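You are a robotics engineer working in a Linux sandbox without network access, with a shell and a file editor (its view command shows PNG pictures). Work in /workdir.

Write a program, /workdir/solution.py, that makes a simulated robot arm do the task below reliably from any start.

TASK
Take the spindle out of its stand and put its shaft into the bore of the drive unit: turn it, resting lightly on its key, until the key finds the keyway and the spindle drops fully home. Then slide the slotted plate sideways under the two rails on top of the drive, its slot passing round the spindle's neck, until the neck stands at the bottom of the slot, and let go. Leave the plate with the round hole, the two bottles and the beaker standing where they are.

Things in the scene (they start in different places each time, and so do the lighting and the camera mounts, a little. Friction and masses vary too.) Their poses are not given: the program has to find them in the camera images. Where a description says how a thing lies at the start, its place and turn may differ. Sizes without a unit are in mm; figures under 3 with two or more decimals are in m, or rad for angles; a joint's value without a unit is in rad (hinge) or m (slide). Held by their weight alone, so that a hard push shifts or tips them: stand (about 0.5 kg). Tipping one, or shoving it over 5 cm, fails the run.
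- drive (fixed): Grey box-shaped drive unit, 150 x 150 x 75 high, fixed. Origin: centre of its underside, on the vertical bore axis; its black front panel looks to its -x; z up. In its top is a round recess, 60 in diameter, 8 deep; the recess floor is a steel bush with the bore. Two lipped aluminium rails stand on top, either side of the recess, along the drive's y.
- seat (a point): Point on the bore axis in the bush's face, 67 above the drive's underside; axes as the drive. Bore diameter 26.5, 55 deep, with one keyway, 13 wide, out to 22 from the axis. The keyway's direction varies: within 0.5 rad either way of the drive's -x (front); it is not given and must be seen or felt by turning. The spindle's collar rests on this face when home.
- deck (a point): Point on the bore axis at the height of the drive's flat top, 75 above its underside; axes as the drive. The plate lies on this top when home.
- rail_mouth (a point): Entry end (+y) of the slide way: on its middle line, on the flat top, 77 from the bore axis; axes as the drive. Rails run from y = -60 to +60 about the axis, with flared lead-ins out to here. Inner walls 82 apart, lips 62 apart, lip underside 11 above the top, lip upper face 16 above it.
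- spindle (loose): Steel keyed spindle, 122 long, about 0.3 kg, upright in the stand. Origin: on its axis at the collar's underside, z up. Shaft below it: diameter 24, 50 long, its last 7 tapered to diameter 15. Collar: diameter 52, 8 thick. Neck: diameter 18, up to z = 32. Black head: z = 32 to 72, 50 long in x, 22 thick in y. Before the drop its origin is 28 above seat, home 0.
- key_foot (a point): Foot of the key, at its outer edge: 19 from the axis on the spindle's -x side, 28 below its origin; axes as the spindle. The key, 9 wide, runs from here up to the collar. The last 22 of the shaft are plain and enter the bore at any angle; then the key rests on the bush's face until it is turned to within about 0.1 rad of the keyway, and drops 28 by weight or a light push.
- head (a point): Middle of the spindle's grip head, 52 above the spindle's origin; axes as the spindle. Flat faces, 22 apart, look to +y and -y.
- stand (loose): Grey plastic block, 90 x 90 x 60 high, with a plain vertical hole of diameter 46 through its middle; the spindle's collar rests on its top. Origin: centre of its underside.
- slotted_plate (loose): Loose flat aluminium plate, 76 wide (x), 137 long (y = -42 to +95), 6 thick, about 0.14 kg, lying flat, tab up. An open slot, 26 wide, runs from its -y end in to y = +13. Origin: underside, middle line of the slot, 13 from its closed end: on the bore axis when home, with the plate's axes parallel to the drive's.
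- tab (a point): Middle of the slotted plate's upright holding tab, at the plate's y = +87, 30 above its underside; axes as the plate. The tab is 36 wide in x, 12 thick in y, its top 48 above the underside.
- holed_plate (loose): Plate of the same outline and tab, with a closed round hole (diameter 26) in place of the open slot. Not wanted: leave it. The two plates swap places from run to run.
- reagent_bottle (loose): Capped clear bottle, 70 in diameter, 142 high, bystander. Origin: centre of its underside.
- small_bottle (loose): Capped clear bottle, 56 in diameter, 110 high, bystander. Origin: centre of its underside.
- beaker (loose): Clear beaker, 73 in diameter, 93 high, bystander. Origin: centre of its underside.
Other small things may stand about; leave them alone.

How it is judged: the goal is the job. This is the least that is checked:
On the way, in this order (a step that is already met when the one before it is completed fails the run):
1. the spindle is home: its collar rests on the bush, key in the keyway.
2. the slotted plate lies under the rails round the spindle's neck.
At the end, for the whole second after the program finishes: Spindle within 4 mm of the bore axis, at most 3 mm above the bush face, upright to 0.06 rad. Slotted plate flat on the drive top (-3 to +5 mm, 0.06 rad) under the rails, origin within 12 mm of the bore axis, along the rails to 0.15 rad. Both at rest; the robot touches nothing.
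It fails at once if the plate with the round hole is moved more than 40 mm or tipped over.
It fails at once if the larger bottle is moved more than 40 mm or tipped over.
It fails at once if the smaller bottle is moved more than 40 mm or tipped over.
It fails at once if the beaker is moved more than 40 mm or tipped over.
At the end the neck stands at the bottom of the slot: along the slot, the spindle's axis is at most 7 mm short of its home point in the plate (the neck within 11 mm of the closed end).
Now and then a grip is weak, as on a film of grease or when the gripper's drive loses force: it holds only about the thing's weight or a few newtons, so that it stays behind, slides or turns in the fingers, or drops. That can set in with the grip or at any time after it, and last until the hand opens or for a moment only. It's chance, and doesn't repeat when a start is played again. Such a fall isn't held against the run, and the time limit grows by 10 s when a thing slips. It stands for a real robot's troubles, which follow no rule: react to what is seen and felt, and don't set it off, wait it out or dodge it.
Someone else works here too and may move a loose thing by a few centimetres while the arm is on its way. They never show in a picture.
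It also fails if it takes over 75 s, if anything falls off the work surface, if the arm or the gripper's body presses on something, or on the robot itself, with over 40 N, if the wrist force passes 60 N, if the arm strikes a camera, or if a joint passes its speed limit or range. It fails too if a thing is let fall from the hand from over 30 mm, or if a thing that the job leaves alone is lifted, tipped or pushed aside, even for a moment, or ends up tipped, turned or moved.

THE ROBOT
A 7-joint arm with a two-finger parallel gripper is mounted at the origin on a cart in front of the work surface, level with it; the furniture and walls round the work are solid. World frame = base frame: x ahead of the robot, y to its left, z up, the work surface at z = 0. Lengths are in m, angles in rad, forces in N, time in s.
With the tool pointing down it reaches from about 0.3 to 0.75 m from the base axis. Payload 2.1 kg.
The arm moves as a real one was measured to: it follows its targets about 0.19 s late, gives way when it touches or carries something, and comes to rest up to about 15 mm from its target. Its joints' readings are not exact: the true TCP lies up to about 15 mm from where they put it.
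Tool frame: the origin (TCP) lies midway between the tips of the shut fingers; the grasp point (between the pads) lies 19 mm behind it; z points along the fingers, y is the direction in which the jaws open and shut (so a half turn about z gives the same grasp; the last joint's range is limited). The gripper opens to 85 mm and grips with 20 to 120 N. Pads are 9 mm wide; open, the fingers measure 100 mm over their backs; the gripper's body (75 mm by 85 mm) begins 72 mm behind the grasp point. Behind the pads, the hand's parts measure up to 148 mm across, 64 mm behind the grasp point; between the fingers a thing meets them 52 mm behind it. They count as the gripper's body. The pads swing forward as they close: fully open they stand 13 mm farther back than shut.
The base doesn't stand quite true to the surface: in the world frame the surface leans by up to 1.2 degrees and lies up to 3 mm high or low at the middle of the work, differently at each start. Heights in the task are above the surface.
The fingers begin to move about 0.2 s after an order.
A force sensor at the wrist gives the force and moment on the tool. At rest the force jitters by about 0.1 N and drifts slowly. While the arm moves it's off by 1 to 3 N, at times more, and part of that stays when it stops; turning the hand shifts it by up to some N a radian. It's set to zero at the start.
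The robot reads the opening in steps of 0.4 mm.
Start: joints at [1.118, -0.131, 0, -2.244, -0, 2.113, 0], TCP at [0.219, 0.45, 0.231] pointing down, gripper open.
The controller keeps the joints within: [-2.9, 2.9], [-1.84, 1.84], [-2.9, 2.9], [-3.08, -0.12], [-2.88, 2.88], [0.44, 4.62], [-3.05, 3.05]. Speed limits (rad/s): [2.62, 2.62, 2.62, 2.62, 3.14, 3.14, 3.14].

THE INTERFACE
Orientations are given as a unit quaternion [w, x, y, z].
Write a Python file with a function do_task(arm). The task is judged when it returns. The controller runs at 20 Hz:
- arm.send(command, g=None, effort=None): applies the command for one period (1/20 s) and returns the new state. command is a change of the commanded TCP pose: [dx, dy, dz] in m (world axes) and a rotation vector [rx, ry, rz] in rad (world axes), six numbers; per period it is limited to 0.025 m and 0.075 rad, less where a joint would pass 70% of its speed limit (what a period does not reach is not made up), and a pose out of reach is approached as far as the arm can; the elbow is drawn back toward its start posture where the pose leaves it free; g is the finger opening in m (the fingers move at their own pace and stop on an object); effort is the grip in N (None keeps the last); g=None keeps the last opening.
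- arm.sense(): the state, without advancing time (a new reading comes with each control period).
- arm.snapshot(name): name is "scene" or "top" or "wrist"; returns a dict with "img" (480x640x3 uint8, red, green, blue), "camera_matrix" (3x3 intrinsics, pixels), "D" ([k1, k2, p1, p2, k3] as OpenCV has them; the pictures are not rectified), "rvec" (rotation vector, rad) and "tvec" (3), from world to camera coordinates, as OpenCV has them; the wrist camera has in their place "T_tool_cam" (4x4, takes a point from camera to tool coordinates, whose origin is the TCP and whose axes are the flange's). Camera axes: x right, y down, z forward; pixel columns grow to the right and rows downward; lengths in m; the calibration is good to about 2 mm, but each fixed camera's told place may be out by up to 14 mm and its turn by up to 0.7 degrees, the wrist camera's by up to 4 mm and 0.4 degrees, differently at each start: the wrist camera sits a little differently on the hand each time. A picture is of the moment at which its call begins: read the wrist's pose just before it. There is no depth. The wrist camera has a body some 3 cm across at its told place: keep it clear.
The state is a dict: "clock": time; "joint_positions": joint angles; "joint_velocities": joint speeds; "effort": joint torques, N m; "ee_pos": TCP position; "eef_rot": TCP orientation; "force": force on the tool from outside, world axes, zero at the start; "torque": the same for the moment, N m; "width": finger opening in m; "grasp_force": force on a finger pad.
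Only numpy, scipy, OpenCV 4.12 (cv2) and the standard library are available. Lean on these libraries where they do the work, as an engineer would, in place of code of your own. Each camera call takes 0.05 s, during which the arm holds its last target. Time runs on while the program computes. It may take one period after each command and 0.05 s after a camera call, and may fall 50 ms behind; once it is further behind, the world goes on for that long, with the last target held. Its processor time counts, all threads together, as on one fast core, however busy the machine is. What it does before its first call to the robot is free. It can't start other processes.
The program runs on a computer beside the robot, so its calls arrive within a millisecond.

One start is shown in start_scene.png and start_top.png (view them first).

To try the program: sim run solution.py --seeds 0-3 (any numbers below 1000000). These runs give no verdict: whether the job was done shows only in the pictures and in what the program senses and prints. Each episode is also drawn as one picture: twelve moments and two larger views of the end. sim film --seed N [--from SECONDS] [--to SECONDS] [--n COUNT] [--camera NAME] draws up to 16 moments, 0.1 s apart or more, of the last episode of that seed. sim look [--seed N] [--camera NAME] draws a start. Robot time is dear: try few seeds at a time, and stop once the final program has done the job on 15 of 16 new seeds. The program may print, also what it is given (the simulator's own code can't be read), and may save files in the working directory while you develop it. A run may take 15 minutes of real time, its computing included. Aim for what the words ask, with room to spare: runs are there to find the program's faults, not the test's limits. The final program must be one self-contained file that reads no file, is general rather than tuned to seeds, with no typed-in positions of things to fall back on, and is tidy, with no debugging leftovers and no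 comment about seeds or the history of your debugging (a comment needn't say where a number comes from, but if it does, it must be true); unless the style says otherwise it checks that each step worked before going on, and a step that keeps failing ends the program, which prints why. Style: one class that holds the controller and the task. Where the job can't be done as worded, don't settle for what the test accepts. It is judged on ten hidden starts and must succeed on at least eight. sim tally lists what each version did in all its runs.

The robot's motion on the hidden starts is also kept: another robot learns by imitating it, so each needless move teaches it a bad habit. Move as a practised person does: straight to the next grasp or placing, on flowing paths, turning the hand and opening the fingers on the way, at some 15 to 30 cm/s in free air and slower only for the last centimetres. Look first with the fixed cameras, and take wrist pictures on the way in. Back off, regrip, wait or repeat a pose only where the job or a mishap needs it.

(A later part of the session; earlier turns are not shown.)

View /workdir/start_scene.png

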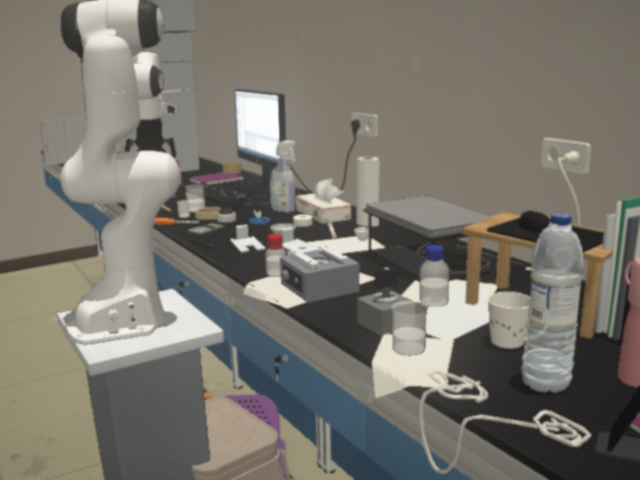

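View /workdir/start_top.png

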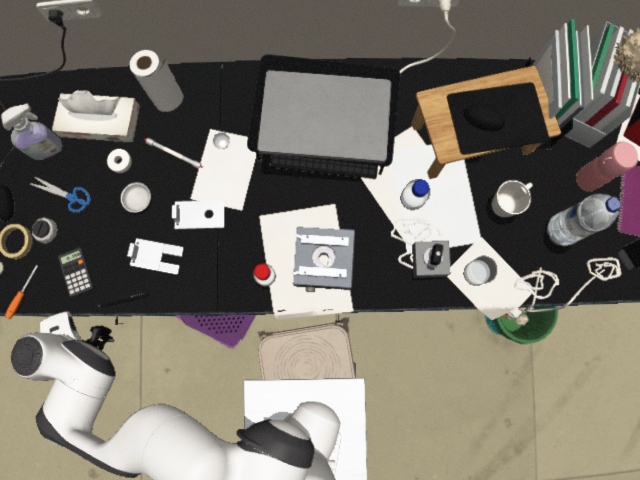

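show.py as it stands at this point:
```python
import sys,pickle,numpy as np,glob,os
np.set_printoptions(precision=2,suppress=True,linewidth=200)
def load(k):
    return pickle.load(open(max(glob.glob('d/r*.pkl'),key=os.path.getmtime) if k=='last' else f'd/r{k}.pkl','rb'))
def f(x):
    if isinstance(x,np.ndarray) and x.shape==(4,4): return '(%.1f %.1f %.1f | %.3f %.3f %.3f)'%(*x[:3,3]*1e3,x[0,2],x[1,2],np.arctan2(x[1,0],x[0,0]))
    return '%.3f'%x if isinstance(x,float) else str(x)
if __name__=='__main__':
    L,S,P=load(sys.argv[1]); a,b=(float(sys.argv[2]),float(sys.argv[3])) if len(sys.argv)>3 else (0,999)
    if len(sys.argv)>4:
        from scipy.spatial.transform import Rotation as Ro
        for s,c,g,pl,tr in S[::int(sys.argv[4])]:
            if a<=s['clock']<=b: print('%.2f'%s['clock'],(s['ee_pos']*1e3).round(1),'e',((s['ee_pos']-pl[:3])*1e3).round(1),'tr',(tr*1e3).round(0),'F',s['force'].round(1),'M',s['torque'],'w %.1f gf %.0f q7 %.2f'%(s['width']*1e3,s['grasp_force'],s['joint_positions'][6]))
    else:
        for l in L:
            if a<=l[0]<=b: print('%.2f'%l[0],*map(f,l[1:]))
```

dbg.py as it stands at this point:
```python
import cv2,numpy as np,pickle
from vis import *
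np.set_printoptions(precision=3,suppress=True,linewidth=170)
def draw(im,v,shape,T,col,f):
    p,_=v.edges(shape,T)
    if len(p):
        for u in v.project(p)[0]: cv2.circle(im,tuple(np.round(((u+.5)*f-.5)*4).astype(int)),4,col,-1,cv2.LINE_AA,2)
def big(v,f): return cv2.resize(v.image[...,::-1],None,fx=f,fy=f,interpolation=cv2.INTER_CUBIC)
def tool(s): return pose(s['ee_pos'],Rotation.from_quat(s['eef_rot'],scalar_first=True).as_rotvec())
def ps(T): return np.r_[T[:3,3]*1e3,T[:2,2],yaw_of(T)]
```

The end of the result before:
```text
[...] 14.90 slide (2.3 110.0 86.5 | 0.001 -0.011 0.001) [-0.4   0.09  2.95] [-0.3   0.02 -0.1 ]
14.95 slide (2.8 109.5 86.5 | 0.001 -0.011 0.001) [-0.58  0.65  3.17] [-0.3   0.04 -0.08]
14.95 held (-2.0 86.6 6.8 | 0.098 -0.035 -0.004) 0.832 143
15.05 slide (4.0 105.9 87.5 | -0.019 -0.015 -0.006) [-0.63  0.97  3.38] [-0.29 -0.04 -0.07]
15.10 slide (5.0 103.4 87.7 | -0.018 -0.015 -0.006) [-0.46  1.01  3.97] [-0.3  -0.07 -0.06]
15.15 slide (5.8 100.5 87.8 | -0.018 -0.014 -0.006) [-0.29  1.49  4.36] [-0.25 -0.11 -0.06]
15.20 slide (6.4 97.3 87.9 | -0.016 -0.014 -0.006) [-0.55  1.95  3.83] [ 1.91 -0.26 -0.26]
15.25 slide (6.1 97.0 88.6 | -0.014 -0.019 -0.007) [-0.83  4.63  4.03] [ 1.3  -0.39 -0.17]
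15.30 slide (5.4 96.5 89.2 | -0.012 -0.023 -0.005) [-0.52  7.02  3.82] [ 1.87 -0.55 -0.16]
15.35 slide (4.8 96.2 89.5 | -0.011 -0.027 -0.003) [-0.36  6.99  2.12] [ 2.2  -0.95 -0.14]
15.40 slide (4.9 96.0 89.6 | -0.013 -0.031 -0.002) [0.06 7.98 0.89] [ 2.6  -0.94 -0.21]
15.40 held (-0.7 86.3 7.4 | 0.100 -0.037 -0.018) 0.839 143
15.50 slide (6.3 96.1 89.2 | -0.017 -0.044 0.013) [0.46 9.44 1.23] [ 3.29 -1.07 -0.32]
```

```bash
cd /workdir; cat > pv.py <<'E'
import sys; exec(open('p1.py').read()+open('p2.py').read())
from show import load
from dbg import draw,big,tool
L,S,P=load(sys.argv[1]); ts=list(map(float,sys.argv[2:])); ims=[]
W=[i for i,p in enumerate(P) if p[0]=='wrist']
for t in ts:
    i=min(W,key=lambda i:abs(P[i][1]['clock']+.05-t)); n,s,shot=P[i][:3]; nx=P[min(i+1,len(P)-1)]
    T=tool(s);v=View(shot,T,[(T,hand_boxes(s['width']))]);im=big(v,1.1)
    draw(im,v,DRIVE,nx[3],(0,255,0),1.1)
    if nx[5] and P[i][5]: draw(im,v,SPINDLE if nx[5]=='spindle' else SLOTTED,T@nx[4],(0,0,255),1.1)
    else: draw(im,v,SPINDLE,nx[6],(255,0,255),1.1);draw(im,v,SLOTTED,nx[7],(255,0,255),1.1)
    cv2.putText(im,'%.2f'%s['clock'],(5,25),0,.8,(0,255,255),2);ims.append(im)
while len(ims)%3: ims.append(ims[0]*0)
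cv2.imwrite('d/o.png',np.vstack([np.hstack(ims[i:i+3]) for i in range(0,len(ims),3)]))
E
python3 pv.py last 2.2 3 4.15 5.6 7.1 7.7 10.4 12.45 13.9; python3 show.py last 0 12.6 2
```

View /workdir/d/o.png

```text
0.85 [219.4 449.9 232. ] e [-0.  0. -0.] tr [ 0.  0.  0. -0.  0. -0.] F [-0.  -0.1  0. ] M [-0.   -0.01  0.  ] w 85.4 gf 0 q7 0.00
1.00 [219.4 449.8 232. ] e [-0.   0.1 -0. ] tr [-0. -0.  0. -0.  0. -0.] F [-0.1  0.  -0.2] M [ 0.01 -0.01 -0.01] w 85.4 gf 0 q7 0.00
1.10 [220.6 449.3 232. ] e [ 0.3  1.8 -0.1] tr [ 0. -0.  0. -0. -0. -0.] F [-0.6  0.5 -0. ] M [0.05 0.06 0.02] w 85.4 gf 0 q7 0.00
1.25 [228.  440.4 230.1] e [ 5.1  0.1 -2. ] tr [-0. -1.  0.  0. -0. -1.] F [-0.5  0.7 -0.2] M [ 0.04  0.   -0.  ] w 85.4 gf 0 q7 0.01
1.35 [234.6 429.1 228.9] e [ 3.4 12.1 -3.2] tr [-1. -2.  1.  1. -1. -3.] F [-1.1  2.7 -1.7] M [0.15 0.04 0.01] w 85.4 gf 0 q7 0.02
1.45 [244.1 409.  227.9] e [ 4.7 14.9 -4.2] tr [-2. -4.  2.  3. -4. -8.] F [-0.6 -0.1 -0.5] M [ 0.13  0.03 -0.01] w 85.4 gf 0 q7 0.04
1.60 [262.4 367.1 229. ] e [ 8.9 12.1 -3. ] tr [ -3.  -6.   3.   4.  -7. -11.] F [1.2 0.7 0.3] M [-0.06 -0.1   0.01] w 85.4 gf 0 q7 0.07
1.70 [271.3 341.6 231.1] e [ 8.4 13.  -0.9] tr [ -5.  -8.   3.   5. -10. -15.] F [ 0.1  1.2 -0.2] M [0.1  0.01 0.  ] w 85.4 gf 0 q7 0.09
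1.85 [286.1 294.6 232.8] e [13.8 -7.7  0.7] tr [ -7. -10.   3.   4. -13. -18.] F [ 2.3 -1.7 -1. ] M [-0.13 -0.1  -0.01] w 85.4 gf 0 q7 0.12
1.95 [292.3 268.3 233.9] e [5.7 5.5 1.9] tr [ -9. -11.   3.   3. -13. -19.] F [ 2.3  0.1 -0.6] M [ 0.06 -0.01 -0.01] w 85.4 gf 0 q7 0.13
2.05 [299.2 239.6 234.1] e [3.2 3.2 2. ] tr [-10. -13.   3.   0. -14. -21.] F [2.3 0.8 0.4] M [ 0.06  0.02 -0.  ] w 85.4 gf 0 q7 0.16
2.20 [311.8 194.4 233.9] e [ 1.6 -2.5  1.8] tr [-11. -13.   2.  -2. -13. -21.] F [-0.4 -2.2  0.2] M [-0.1  -0.08 -0.  ] w 85.4 gf 0 q7 0.17
2.30 [318.5 169.7 233.8] e [-1.1 -0.9  1.8] tr [-11. -12.   2.  -4. -12. -22.] F [0.2 2.1 1.3] M [ 0.1   0.03 -0.01] w 85.4 gf 0 q7 0.18
2.45 [333.1 125.3 232.6] e [  4.  -18.8   0.8] tr [-11. -12.   1.  -6. -10. -22.] F [ 1.3 -0.5 -0.7] M [-0.14 -0.09 -0.02] w 85.4 gf 0 q7 0.18
2.55 [340.2 101.2 231.4] e [-3.1 -3.4  1.6] tr [-11. -10.   1.  -9.  -8. -21.] F [ 0.4 -0.   0.2] M [ 0.05 -0.   -0.  ] w 85.4 gf 0 q7 0.18
2.65 [346.9  75.  229.6] e [-5.9 -3.3  2.4] tr [-10. -10.   0. -11.  -5. -21.] F [ 1.7 -0.1  0.6] M [ 0.06 -0.05 -0.01] w 85.4 gf 0 q7 0.19
2.80 [354.4  33.2 224.1] e [-12.6  -5.6   2.3] tr [ -8.  -9.  -0. -12.  -3. -20.] F [ 2.3 -2.1 -1.9] M [-0.14 -0.06 -0.02] w 85.4 gf 0 q7 0.19
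2.90 [360.9  11.8 220.8] e [-15.5  -0.6   3. ] tr [ -6.  -7.  -1. -13.  -3. -19.] F [ 1.1 -0.9  0.7] M [ 0.07  0.01 -0.02] w 85.4 gf 0 q7 0.19
3.05 [376.3 -26.2 215. ] e [-14.3   1.    3.3] tr [ -4.  -7.  -2. -16.  -1. -18.] F [ 0.8 -3.5  1.2] M [-0.12 -0.09 -0.02] w 79.3 gf 0 q7 0.19
3.15 [386.  -49.3 211.1] e [-14.1   4.2   3.4] tr [ -2.  -8.  -2. -18.   1. -18.] F [ 1.3  0.3 -0.6] M [ 0.1  -0.02 -0.03] w 64.3 gf 0 q7 0.19
3.30 [402.6 -93.  204.8] e [-11.7   0.    3.2] tr [ -0.  -9.  -3. -19.   5. -18.] F [ 1.7 -3.2 -0.4] M [-0.09 -0.09 -0.01] w 50.2 gf 0 q7 0.19
3.40 [ 411.9 -118.2  200.6] e [-11.8   1.2   3. ] tr [  1.  -9.  -4. -16.   8. -19.] F [-0.  -1.5  0.9] M [ 0.1  -0.01 -0.02] w 50.2 gf 0 q7 0.19
3.55 [ 427.9 -159.7  194.6] e [-10.   -0.8   3.1] tr [  3.  -9.  -5. -13.  10. -20.] F [ 2.1 -4.  -1.5] M [-0.11 -0.07 -0.01] w 50.2 gf 0 q7 0.19
3.65 [ 437.6 -182.9  190.4] e [-9.8  2.3  2.9] tr [  5.  -9.  -6.  -9.  11. -20.] F [-0.2 -0.9 -1.1] M [ 0.08 -0.05 -0.02] w 50.2 gf 0 q7 0.19
3.80 [ 454.2 -223.5  184.7] e [-7.4  1.3  3.3] tr [  7.  -9.  -6.  -7.  12. -18.] F [ 2.1 -3.5  1. ] M [-0.12 -0.11 -0.01] w 50.2 gf 0 q7 0.17
3.90 [ 464.7 -247.5  180.2] e [-6.4  3.6  2.8] tr [  9. -10.  -7.  -5.  11. -16.] F [ 1.2 -2.  -1.9] M [ 0.05 -0.05 -0.02] w 50.2 gf 0 q7 0.17
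4.05 [ 482.  -288.   173.3] e [-1.8 -1.4  1.9] tr [ 10. -10.  -8.  -2.  12. -14.] F [ 1.8 -3.5  0.7] M [-0.14 -0.13 -0.02] w 50.2 gf 0 q7 0.16
4.15 [ 490.2 -308.3  166.8] e [ 0.3 -4.8 -0.6] tr [ 10. -10.  -8.   2.  13. -13.] F [ 1.5 -4.1 -0.5] M [-0.06 -0.09 -0.02] w 50.2 gf 0 q7 0.16
4.35 [ 500.9 -330.4  153.3] e [  6.4 -13.8  -8.6] tr [ 10.  -8.  -8.   7.  13. -11.] F [ 1.3 -3.5 -1.1] M [-0.08 -0.12 -0.02] w 50.2 gf 0 q7 0.16
4.45 [ 503.3 -332.4  149.1] e [  8.  -12.9  -9.6] tr [ 8. -6. -6. 14. 11. -9.] F [ 1.6 -1.8 -0.8] M [-0.02 -0.15 -0.02] w 50.2 gf 0 q7 0.16
4.55 [ 503.9 -333.3  147.1] e [  9.1 -10.9 -10.4] tr [ 7. -4. -4. 19.  9. -9.] F [ 1.8 -1.5 -0.1] M [-0.02 -0.14 -0.02] w 50.2 gf 0 q7 0.16
4.65 [ 502.4 -334.6  145.1] e [ 8.5 -8.9 -8.3] tr [  5.  -2.  -2.  24.   7. -10.] F [ 1.3 -2.2  0.1] M [-0.06 -0.11 -0.03] w 50.2 gf 0 q7 0.16
4.80 [ 498.5 -333.9  137.1] e [ 5.  -7.1 -6.5] tr [  3.  -1.  -0.  27.   5. -13.] F [ 0.6 -2.8 -0.4] M [-0.06 -0.13 -0.03] w 50.2 gf 0 q7 0.16
4.90 [ 495.6 -332.   128.9] e [ 2.2 -5.   5.9] tr [  2.   1.  -1.  25.   1. -13.] F [ 1.3 -3.   0.8] M [-0.08 -0.1  -0.01] w 50.2 gf 0 q7 0.16
5.00 [ 495.1 -330.5  117.9] e [ 1.8 -3.5  7.3] tr [  1.   2.  -2.  22.  -4. -13.] F [ 1.7 -3.   0.3] M [-0.09 -0.12 -0.02] w 50.2 gf 0 q7 0.16
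5.10 [ 494.3 -328.7  105.9] e [ 0.9 -1.6  3.8] tr [  1.   3.  -4.  19.  -9. -12.] F [-0.2 -2.  -1.6] M [-0.05 -0.1  -0.04] w 50.2 gf 0 q7 0.16
5.20 [ 493.9 -326.9   97.1] e [ 0.4  0.2 -1.4] tr [  1.   3.  -5.  16. -13. -10.] F [ 0.9 -3.1 -1.4] M [-0.05 -0.11 -0.02] w 50.2 gf 0 q7 0.16
5.30 [ 494.  -325.6   92.9] e [ 0.6  1.5 -5.1] tr [  1.   3.  -4.  13. -16.  -9.] F [ 1.1 -2.  -0.7] M [-0.02 -0.1  -0.05] w 44.0 gf 0 q7 0.16
5.40 [ 495.1 -325.6   91.7] e [ 1.6  1.5 -6.3] tr [  0.   3.  -3.  10. -19.  -8.] F [ 0.5 -1.6 -0.8] M [-0.05 -0.1  -0.04] w 29.1 gf 0 q7 0.16
5.50 [ 496.  -326.2   92.3] e [ 2.6  0.9 -5.8] tr [  0.   3.  -2.   9. -19.  -8.] F [ 0.6 -2.7 -2.9] M [-0.22 -0.07 -0.02] w 20.3 gf 68 q7 0.16
5.60 [ 496.3 -326.1   92. ] e [ 2.9  1.  -6. ] tr [ -0.   2.  -1.   7. -19.  -7.] F [ 0.2 -2.5 -0.7] M [-0.17  0.12 -0.02] w 20.3 gf 69 q7 0.16
5.75 [ 496.3 -326.2   92.1] e [ 2.8  0.9 -5.9] tr [ -1.   2.   0.   3. -18.  -5.] F [ 0.6 -2.2 -0.9] M [-0.04  0.05 -0.04] w 20.3 gf 69 q7 0.16
5.85 [ 496.2 -326.2   92.3] e [ 2.7  0.9 -6. ] tr [ -2.   2.   2.  -1. -17.  -4.] F [ 1.  -2.3 -4. ] M [-0.07 -0.1  -0.03] w 20.3 gf 68 q7 0.16
6.00 [ 496.6 -327.5   96. ] e [ 3.1 -0.4 -5.4] tr [ -2.   2.   3.  -5. -16.  -4.] F [ 1.8 -1.6 -3.8] M [-0.08 -0.06 -0.03] w 20.3 gf 68 q7 0.16
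6.10 [ 498.6 -329.1  103.6] e [  5.1  -2.  -14.8] tr [ -3.   2.   5.  -6. -15.  -5.] F [ 1.8 -2.  -4.8] M [-0.14 -0.22 -0.02] w 20.3 gf 68 q7 0.17
6.20 [ 498.  -328.3  118.7] e [  4.6  -1.4 -18.4] tr [ -4.   2.   7.  -5. -12.  -6.] F [ 0.5 -2.7 -4.8] M [-0.1  -0.08 -0.03] w 20.3 gf 68 q7 0.18
6.35 [ 497.6 -322.   152.9] e [  4.4  -0.5 -13.4] tr [-6.  3.  9. -4. -9. -8.] F [ 0.4 -3.1 -1.8] M [-0.12 -0.12 -0.03] w 20.3 gf 69 q7 0.20
6.45 [ 497.6 -313.8  172.6] e [ 4.7 -3.4 -7.5] tr [ -7.   3.  11.  -3.  -5. -10.] F [ 0.5 -3.6 -3.2] M [-0.3  -0.03 -0.03] w 20.3 gf 69 q7 0.21
6.60 [ 499.2 -285.5  190.5] e [7.  6.7 3.7] tr [ -8.   4.  12.  -3.  -1. -11.] F [ 0.4 -3.2 -3. ] M [-0.09 -0.09 -0.03] w 20.3 gf 69 q7 0.23
6.70 [ 499.1 -262.   193.6] e [ 8.3 -7.7  5.2] tr [-10.   5.  11.  -3.   3. -10.] F [ 3.6 -3.8 -1.5] M [-0.24 -0.16 -0.04] w 20.3 gf 69 q7 0.24
6.80 [ 496.4 -232.4  192.3] e [ 6.7 -6.1  3.6] tr [-12.   7.  10.  -4.   6.  -8.] F [ 0.7 -4.4 -4.1] M [-0.24 -0.09 -0.01] w 20.3 gf 68 q7 0.25
6.95 [ 490.5 -179.9  189.2] e [2.4 4.5 0.2] tr [-13.   8.  10.  -7.   4.  -7.] F [ 1.  -0.3 -3.1] M [ 0.14 -0.17 -0.03] w 20.3 gf 68 q7 0.28
7.05 [ 486.4 -151.3  188.7] e [-0.7  5.2 -0.5] tr [-13.   6.  10. -11.  -2.  -5.] F [ 1.2 -3.8 -2.8] M [-0.15 -0.13 -0.03] w 20.3 gf 68 q7 0.29
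7.20 [ 482.4 -105.6  189.3] e [-3.6 22.9 -0.2] tr [-13.   5.  10. -16.  -9.  -4.] F [ 0.4 -0.6 -3.3] M [ 0.11 -0.18 -0.02] w 20.3 gf 69 q7 0.30
7.30 [479.4 -80.2 190.2] e [-5.   6.3  0.3] tr [-12.   3.  10. -18. -15.  -5.] F [ 0.8 -2.  -4.1] M [-0.11 -0.09 -0.04] w 20.3 gf 69 q7 0.32
7.40 [477.4 -55.2 191. ] e [-5.9  3.4  0.8] tr [-11.   2.  10. -19. -21.  -5.] F [ 0.6 -1.8 -1.9] M [-0.15 -0.08 -0.02] w 20.3 gf 69 q7 0.33
7.55 [475.3 -13.9 191.8] e [-6.4  2.8  1.2] tr [ -9.   1.   9. -18. -25.  -6.] F [ 2.3  0.4 -4. ] M [ 0.18 -0.04 -0.02] w 20.3 gf 69 q7 0.35
7.65 [474.    8.  192.2] e [-6.7 -1.   1.3] tr [ -8.   0.   9. -15. -28.  -6.] F [-0.3 -2.2 -4. ] M [-0.   -0.02 -0.02] w 20.3 gf 69 q7 0.37
7.80 [473.6  37.  192.4] e [-6.3  7.5  1.2] tr [ -6.   1.   9. -11. -30.  -7.] F [ 1.5  1.1 -3.4] M [ 0.22 -0.01 -0.01] w 20.3 gf 69 q7 0.39
7.90 [473.5  47.  192.2] e [-5.6  0.   0.6] tr [ -5.   1.   9.  -5. -31.  -8.] F [ 1.1  0.8 -2.9] M [ 0.19  0.01 -0.  ] w 20.3 gf 69 q7 0.39
8.00 [473.6  50.  190.5] e [-5.3 -0.8  1.3] tr [ -3.   1.   8.   0. -30. -10.] F [ 0.7 -0.9 -2.8] M [ 0.09  0.01 -0.02] w 20.3 gf 69 q7 0.40
8.15 [472.2  49.2 180.9] e [-6.4 -2.1  7.4] tr [ -2.   1.   8.   5. -29. -12.] F [ 0.  -2.  -3.5] M [-0.03  0.04 -0.02] w 20.3 gf 69 q7 0.40
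8.30 [471.8  47.8 168.4] e [-6.7 -3.5  9.6] tr [ -0.   2.   6.   9. -25. -13.] F [ 1.9 -1.9 -3.7] M [-0.05 -0.01 -0.02] w 20.3 gf 69 q7 0.40
8.40 [471.4  47.2 161.3] e [-7.1 -4.1  6. ] tr [  1.   3.   4.  13. -22. -14.] F [ 1.2 -1.9 -3.1] M [-0.06 -0.07 -0.  ] w 20.3 gf 69 q7 0.40
8.50 [470.6  47.2 155.7] e [-8.  -4.1  3.9] tr [  3.   4.   2.  16. -20. -13.] F [ 1.  -1.4 -3.9] M [-0.06 -0.03 -0.04] w 20.3 gf 69 q7 0.40
8.60 [471.6  48.  151.6] e [-7.1 -3.4  4.3] tr [  5.   5.   1.  18. -18. -11.] F [-1.1 -3.7  9. ] M [-0.56  0.59  0.03] w 20.3 gf 71 q7 0.40
8.70 [475.3  48.8 151. ] e [-3.3 -2.2  8.7] tr [  5.   5.   1.  18. -18. -11.] F [ 1.4 -2.5 -2. ] M [-0.26 -0.15 -0.01] w 20.3 gf 69 q7 0.40
8.85 [478.1  46.5 145.8] e [-0.5 -4.5 -0.6] tr [  6.   5.   0.  18. -17. -11.] F [ 0.6 -4.3 -1.9] M [-1.11 -0.08 -0.03] w 20.3 gf 69 q7 0.40
8.95 [477.8  45.3 142.9] e [-0.8 -5.7 -3.4] tr [  6.   5.   0.  18. -17. -11.] F [ 0.6 -4.1 -3.8] M [-0.82 -0.24 -0.03] w 20.3 gf 69 q7 0.40
9.05 [478.6  47.  142.3] e [-0. -4. -4.] tr [  6.   5.   0.  18. -17. -11.] F [ 0.5 -2.3 -0.2] M [-0.06 -0.05 -0.01] w 33.7 gf 0 q7 0.40
9.20 [481.3  51.1 144.9] e [ 2.7  0.1 -1.4] tr [  5.   6.   1.  18. -16.  -8.] F [ 1.3 -1.9 -0.2] M [-0.02 -0.07 -0.02] w 49.8 gf 0 q7 0.40
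9.30 [482.7  52.3 146.1] e [ 4.1  1.3 -0.7] tr [  5.   6.   1.  17. -13.  -6.] F [ 0.9 -1.7 -0.6] M [-0.05 -0.02 -0.02] w 50.2 gf 0 q7 0.40
9.40 [485.5  53.  148.6] e [ 6.9  2.  -3.7] tr [ 3.  5.  2. 17. -9. -5.] F [ 0.3 -1.8  0.4] M [-0.07 -0.02 -0.02] w 50.2 gf 0 q7 0.40
9.55 [487.9  55.  152.4] e [ 9.3  1.4 -6.5] tr [ 2.  5.  3. 16. -4. -5.] F [ 1.3 -2.2 -0.6] M [-0.2   0.   -0.01] w 50.2 gf 0 q7 0.40
9.65 [487.8  59.4 154. ] e [ 9.4 -1.8 -4.8] tr [-0.  5.  4. 16.  2. -4.] F [ 2.1 -4.1  0.3] M [-0.21 -0.06 -0.03] w 40.2 gf 0 q7 0.40
9.80 [484.5  79.9 156.5] e [ 6.6 -6.1 -2.4] tr [-2.  5.  5. 14.  7. -5.] F [-0.7 -7.2  1.5] M [-1.95  0.49 -0.02] w 39.8 gf 3 q7 0.41
9.90 [479.6  94.3 157.1] e [  2.2 -16.   -1.7] tr [-3.  7.  6. 13.  9. -6.] F [ -1.5 -10.7  -2.1] M [-2.55  0.39  0.01] w 39.8 gf 3 q7 0.43
10.05 [477.  141.1 162. ] e [  0.5 -10.7   3.2] tr [-4.  9.  6. 11. 10. -6.] F [ 1.1  1.  -0.7] M [ 0.02 -0.11 -0.01] w 39.8 gf 0 q7 0.49
10.15 [473.9 177.2 165.4] e [-2.  -2.6  6.5] tr [-4. 11.  5.  8. 13. -6.] F [ 1.1  0.4 -1.6] M [-0.09 -0.06 -0.02] w 39.8 gf 0 q7 0.53
10.30 [468.2 230.3 168.5] e [-6.6  9.3  8.8] tr [-3. 10.  3.  3. 17. -7.] F [ 1.  -0.5  1. ] M [ 0.12 -0.03 -0.02] w 39.8 gf 0 q7 0.60
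10.40 [466.1 255.4 168.7] e [-7.7  8.   7.5] tr [-1.  8.  1. -3. 20. -8.] F [ 0.  -1.1  0.4] M [-0.09 -0.05 -0.01] w 39.8 gf 0 q7 0.63
10.55 [465.7 292.7 169.2] e [-6.5  6.4  5.1] tr [ 1.  6. -0. -9. 21. -8.] F [ 1.8 -0.6  1.1] M [ 0.07 -0.05 -0.02] w 39.8 gf 0 q7 0.67
10.65 [467.  312.5 167.1] e [-4.3  1.9  4.4] tr [  2.   5.  -2. -14.  21.  -8.] F [ 2.  -2.5  2. ] M [-0.05 -0.09 -0.02] w 39.8 gf 0 q7 0.69
10.80 [467.5 339.  153.1] e [-3.5  1.   5.9] tr [  3.   5.  -3. -18.  21.  -7.] F [-0.4 -1.9  0.9] M [ 0.09 -0.09 -0.  ] w 39.8 gf 0 q7 0.73
10.90 [466.5 348.3 137.6] e [-4.8 -0.   8.3] tr [  4.   5.  -4. -20.  18.  -6.] F [ 2.  -1.3  0.7] M [ 0.07 -0.08  0.  ] w 39.8 gf 0 q7 0.75
11.05 [468.6 354.4 106.5] e [-4.4  0.8  4.1] tr [  5.   4.  -6. -19.  13.  -4.] F [ 3.  -0.2 -0.6] M [ 0.07 -0.09 -0.  ] w 39.8 gf 0 q7 0.80
11.20 [472.7 354.6  83.5] e [-2.4 -0.1 -4.1] tr [  6.   4.  -6. -16.   6.  -6.] F [ 0.1 -0.2 -1.9] M [ 0.02 -0.13 -0.04] w 39.8 gf 0 q7 0.85
11.30 [475.3 354.9  76.5] e [-0.2 -0.4 -8.9] tr [  7.   4.  -5. -13.   0. -11.] F [ 0.8 -2.  -0.3] M [ 0.02 -0.14 -0.01] w 39.8 gf 0 q7 0.87
11.40 [477.4 356.   74.1] e [ 2.2  0.1 -9.5] tr [  7.   4.  -3. -10.  -6. -14.] F [ 1.2 -1.8 -0.4] M [ 0.01 -0.11 -0.  ] w 39.8 gf 0 q7 0.88
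11.50 [479.4 358.   72.8] e [ 4.4  1.6 -5.2] tr [  6.   4.  -1.  -8. -12. -15.] F [ 1.  -1.5 -0.9] M [ 0.01 -0.11 -0.01] w 39.8 gf 0 q7 0.89
11.65 [481.1 360.7  64.4] e [ 6.2  4.  -3.4] tr [  5.   4.  -0.  -6. -16. -15.] F [ 1.7 -1.3  1.4] M [ 0.04 -0.12 -0.02] w 39.8 gf 0 q7 0.90
11.75 [480.1 360.7  55.1] e [5.1 4.  6.4] tr [  3.   3.  -1.  -6. -16. -13.] F [ 1.5 -2.4  0.7] M [ 0.02 -0.07 -0.03] w 39.8 gf 0 q7 0.90
11.85 [479.  360.1  43.7] e [4.1 3.3 6.3] tr [  2.   2.  -3.  -6. -17. -11.] F [ 0.6 -2.1  0.8] M [-0.   -0.09 -0.02] w 39.8 gf 0 q7 0.90
11.95 [476.9 358.9  32.1] e [2.5 2.  2.4] tr [  1.   1.  -4.  -6. -17.  -9.] F [ 2.6 -2.  -1.1] M [ 0.   -0.08 -0.03] w 39.8 gf 0 q7 0.90
12.05 [475.3 357.7  24.1] e [ 1.1  0.8 -2.3] tr [  0.   1.  -5.  -6. -17.  -8.] F [ 1.  -1.1 -1.4] M [ 0.01 -0.07 -0.01] w 39.8 gf 0 q7 0.90
12.15 [474.6 357.   20.9] e [ 0.5  0.1 -5.2] tr [  0.   1.  -4.  -5. -18.  -6.] F [ 1.6 -1.4 -0.7] M [ 0.   -0.09 -0.02] w 34.1 gf 0 q7 0.90
12.25 [474.9 357.   20.6] e [ 0.8  0.  -5.4] tr [  0.   1.  -3.  -4. -18.  -5.] F [ 1.2 -0.9 -0.1] M [ 0.01 -0.07 -0.02] w 19.1 gf 0 q7 0.90
12.35 [475.7 357.7  21.4] e [ 1.6  0.8 -4.6] tr [ -0.   1.  -1.  -3. -18.  -3.] F [ 1.3 -0.9 -1.1] M [ 0.1  -0.06 -0.02] w 10.0 gf 70 q7 0.90
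12.45 [475.6 357.5  21.2] e [ 1.5  0.6 -4.8] tr [ -1.   0.  -0.  -1. -17.  -2.] F [ 0.7 -1.1 -1.6] M [ 0.1  -0.09 -0.02] w 10.0 gf 70 q7 0.90
12.60 [475.7 357.4  21.1] e [ 1.6  0.4 -4.9] tr [ -1.   0.   1.   0. -16.  -1.] F [ 1.2 -1.1 -0.4] M [ 0.11  0.03 -0.03] w 10.0 gf 70 q7 0.90
```

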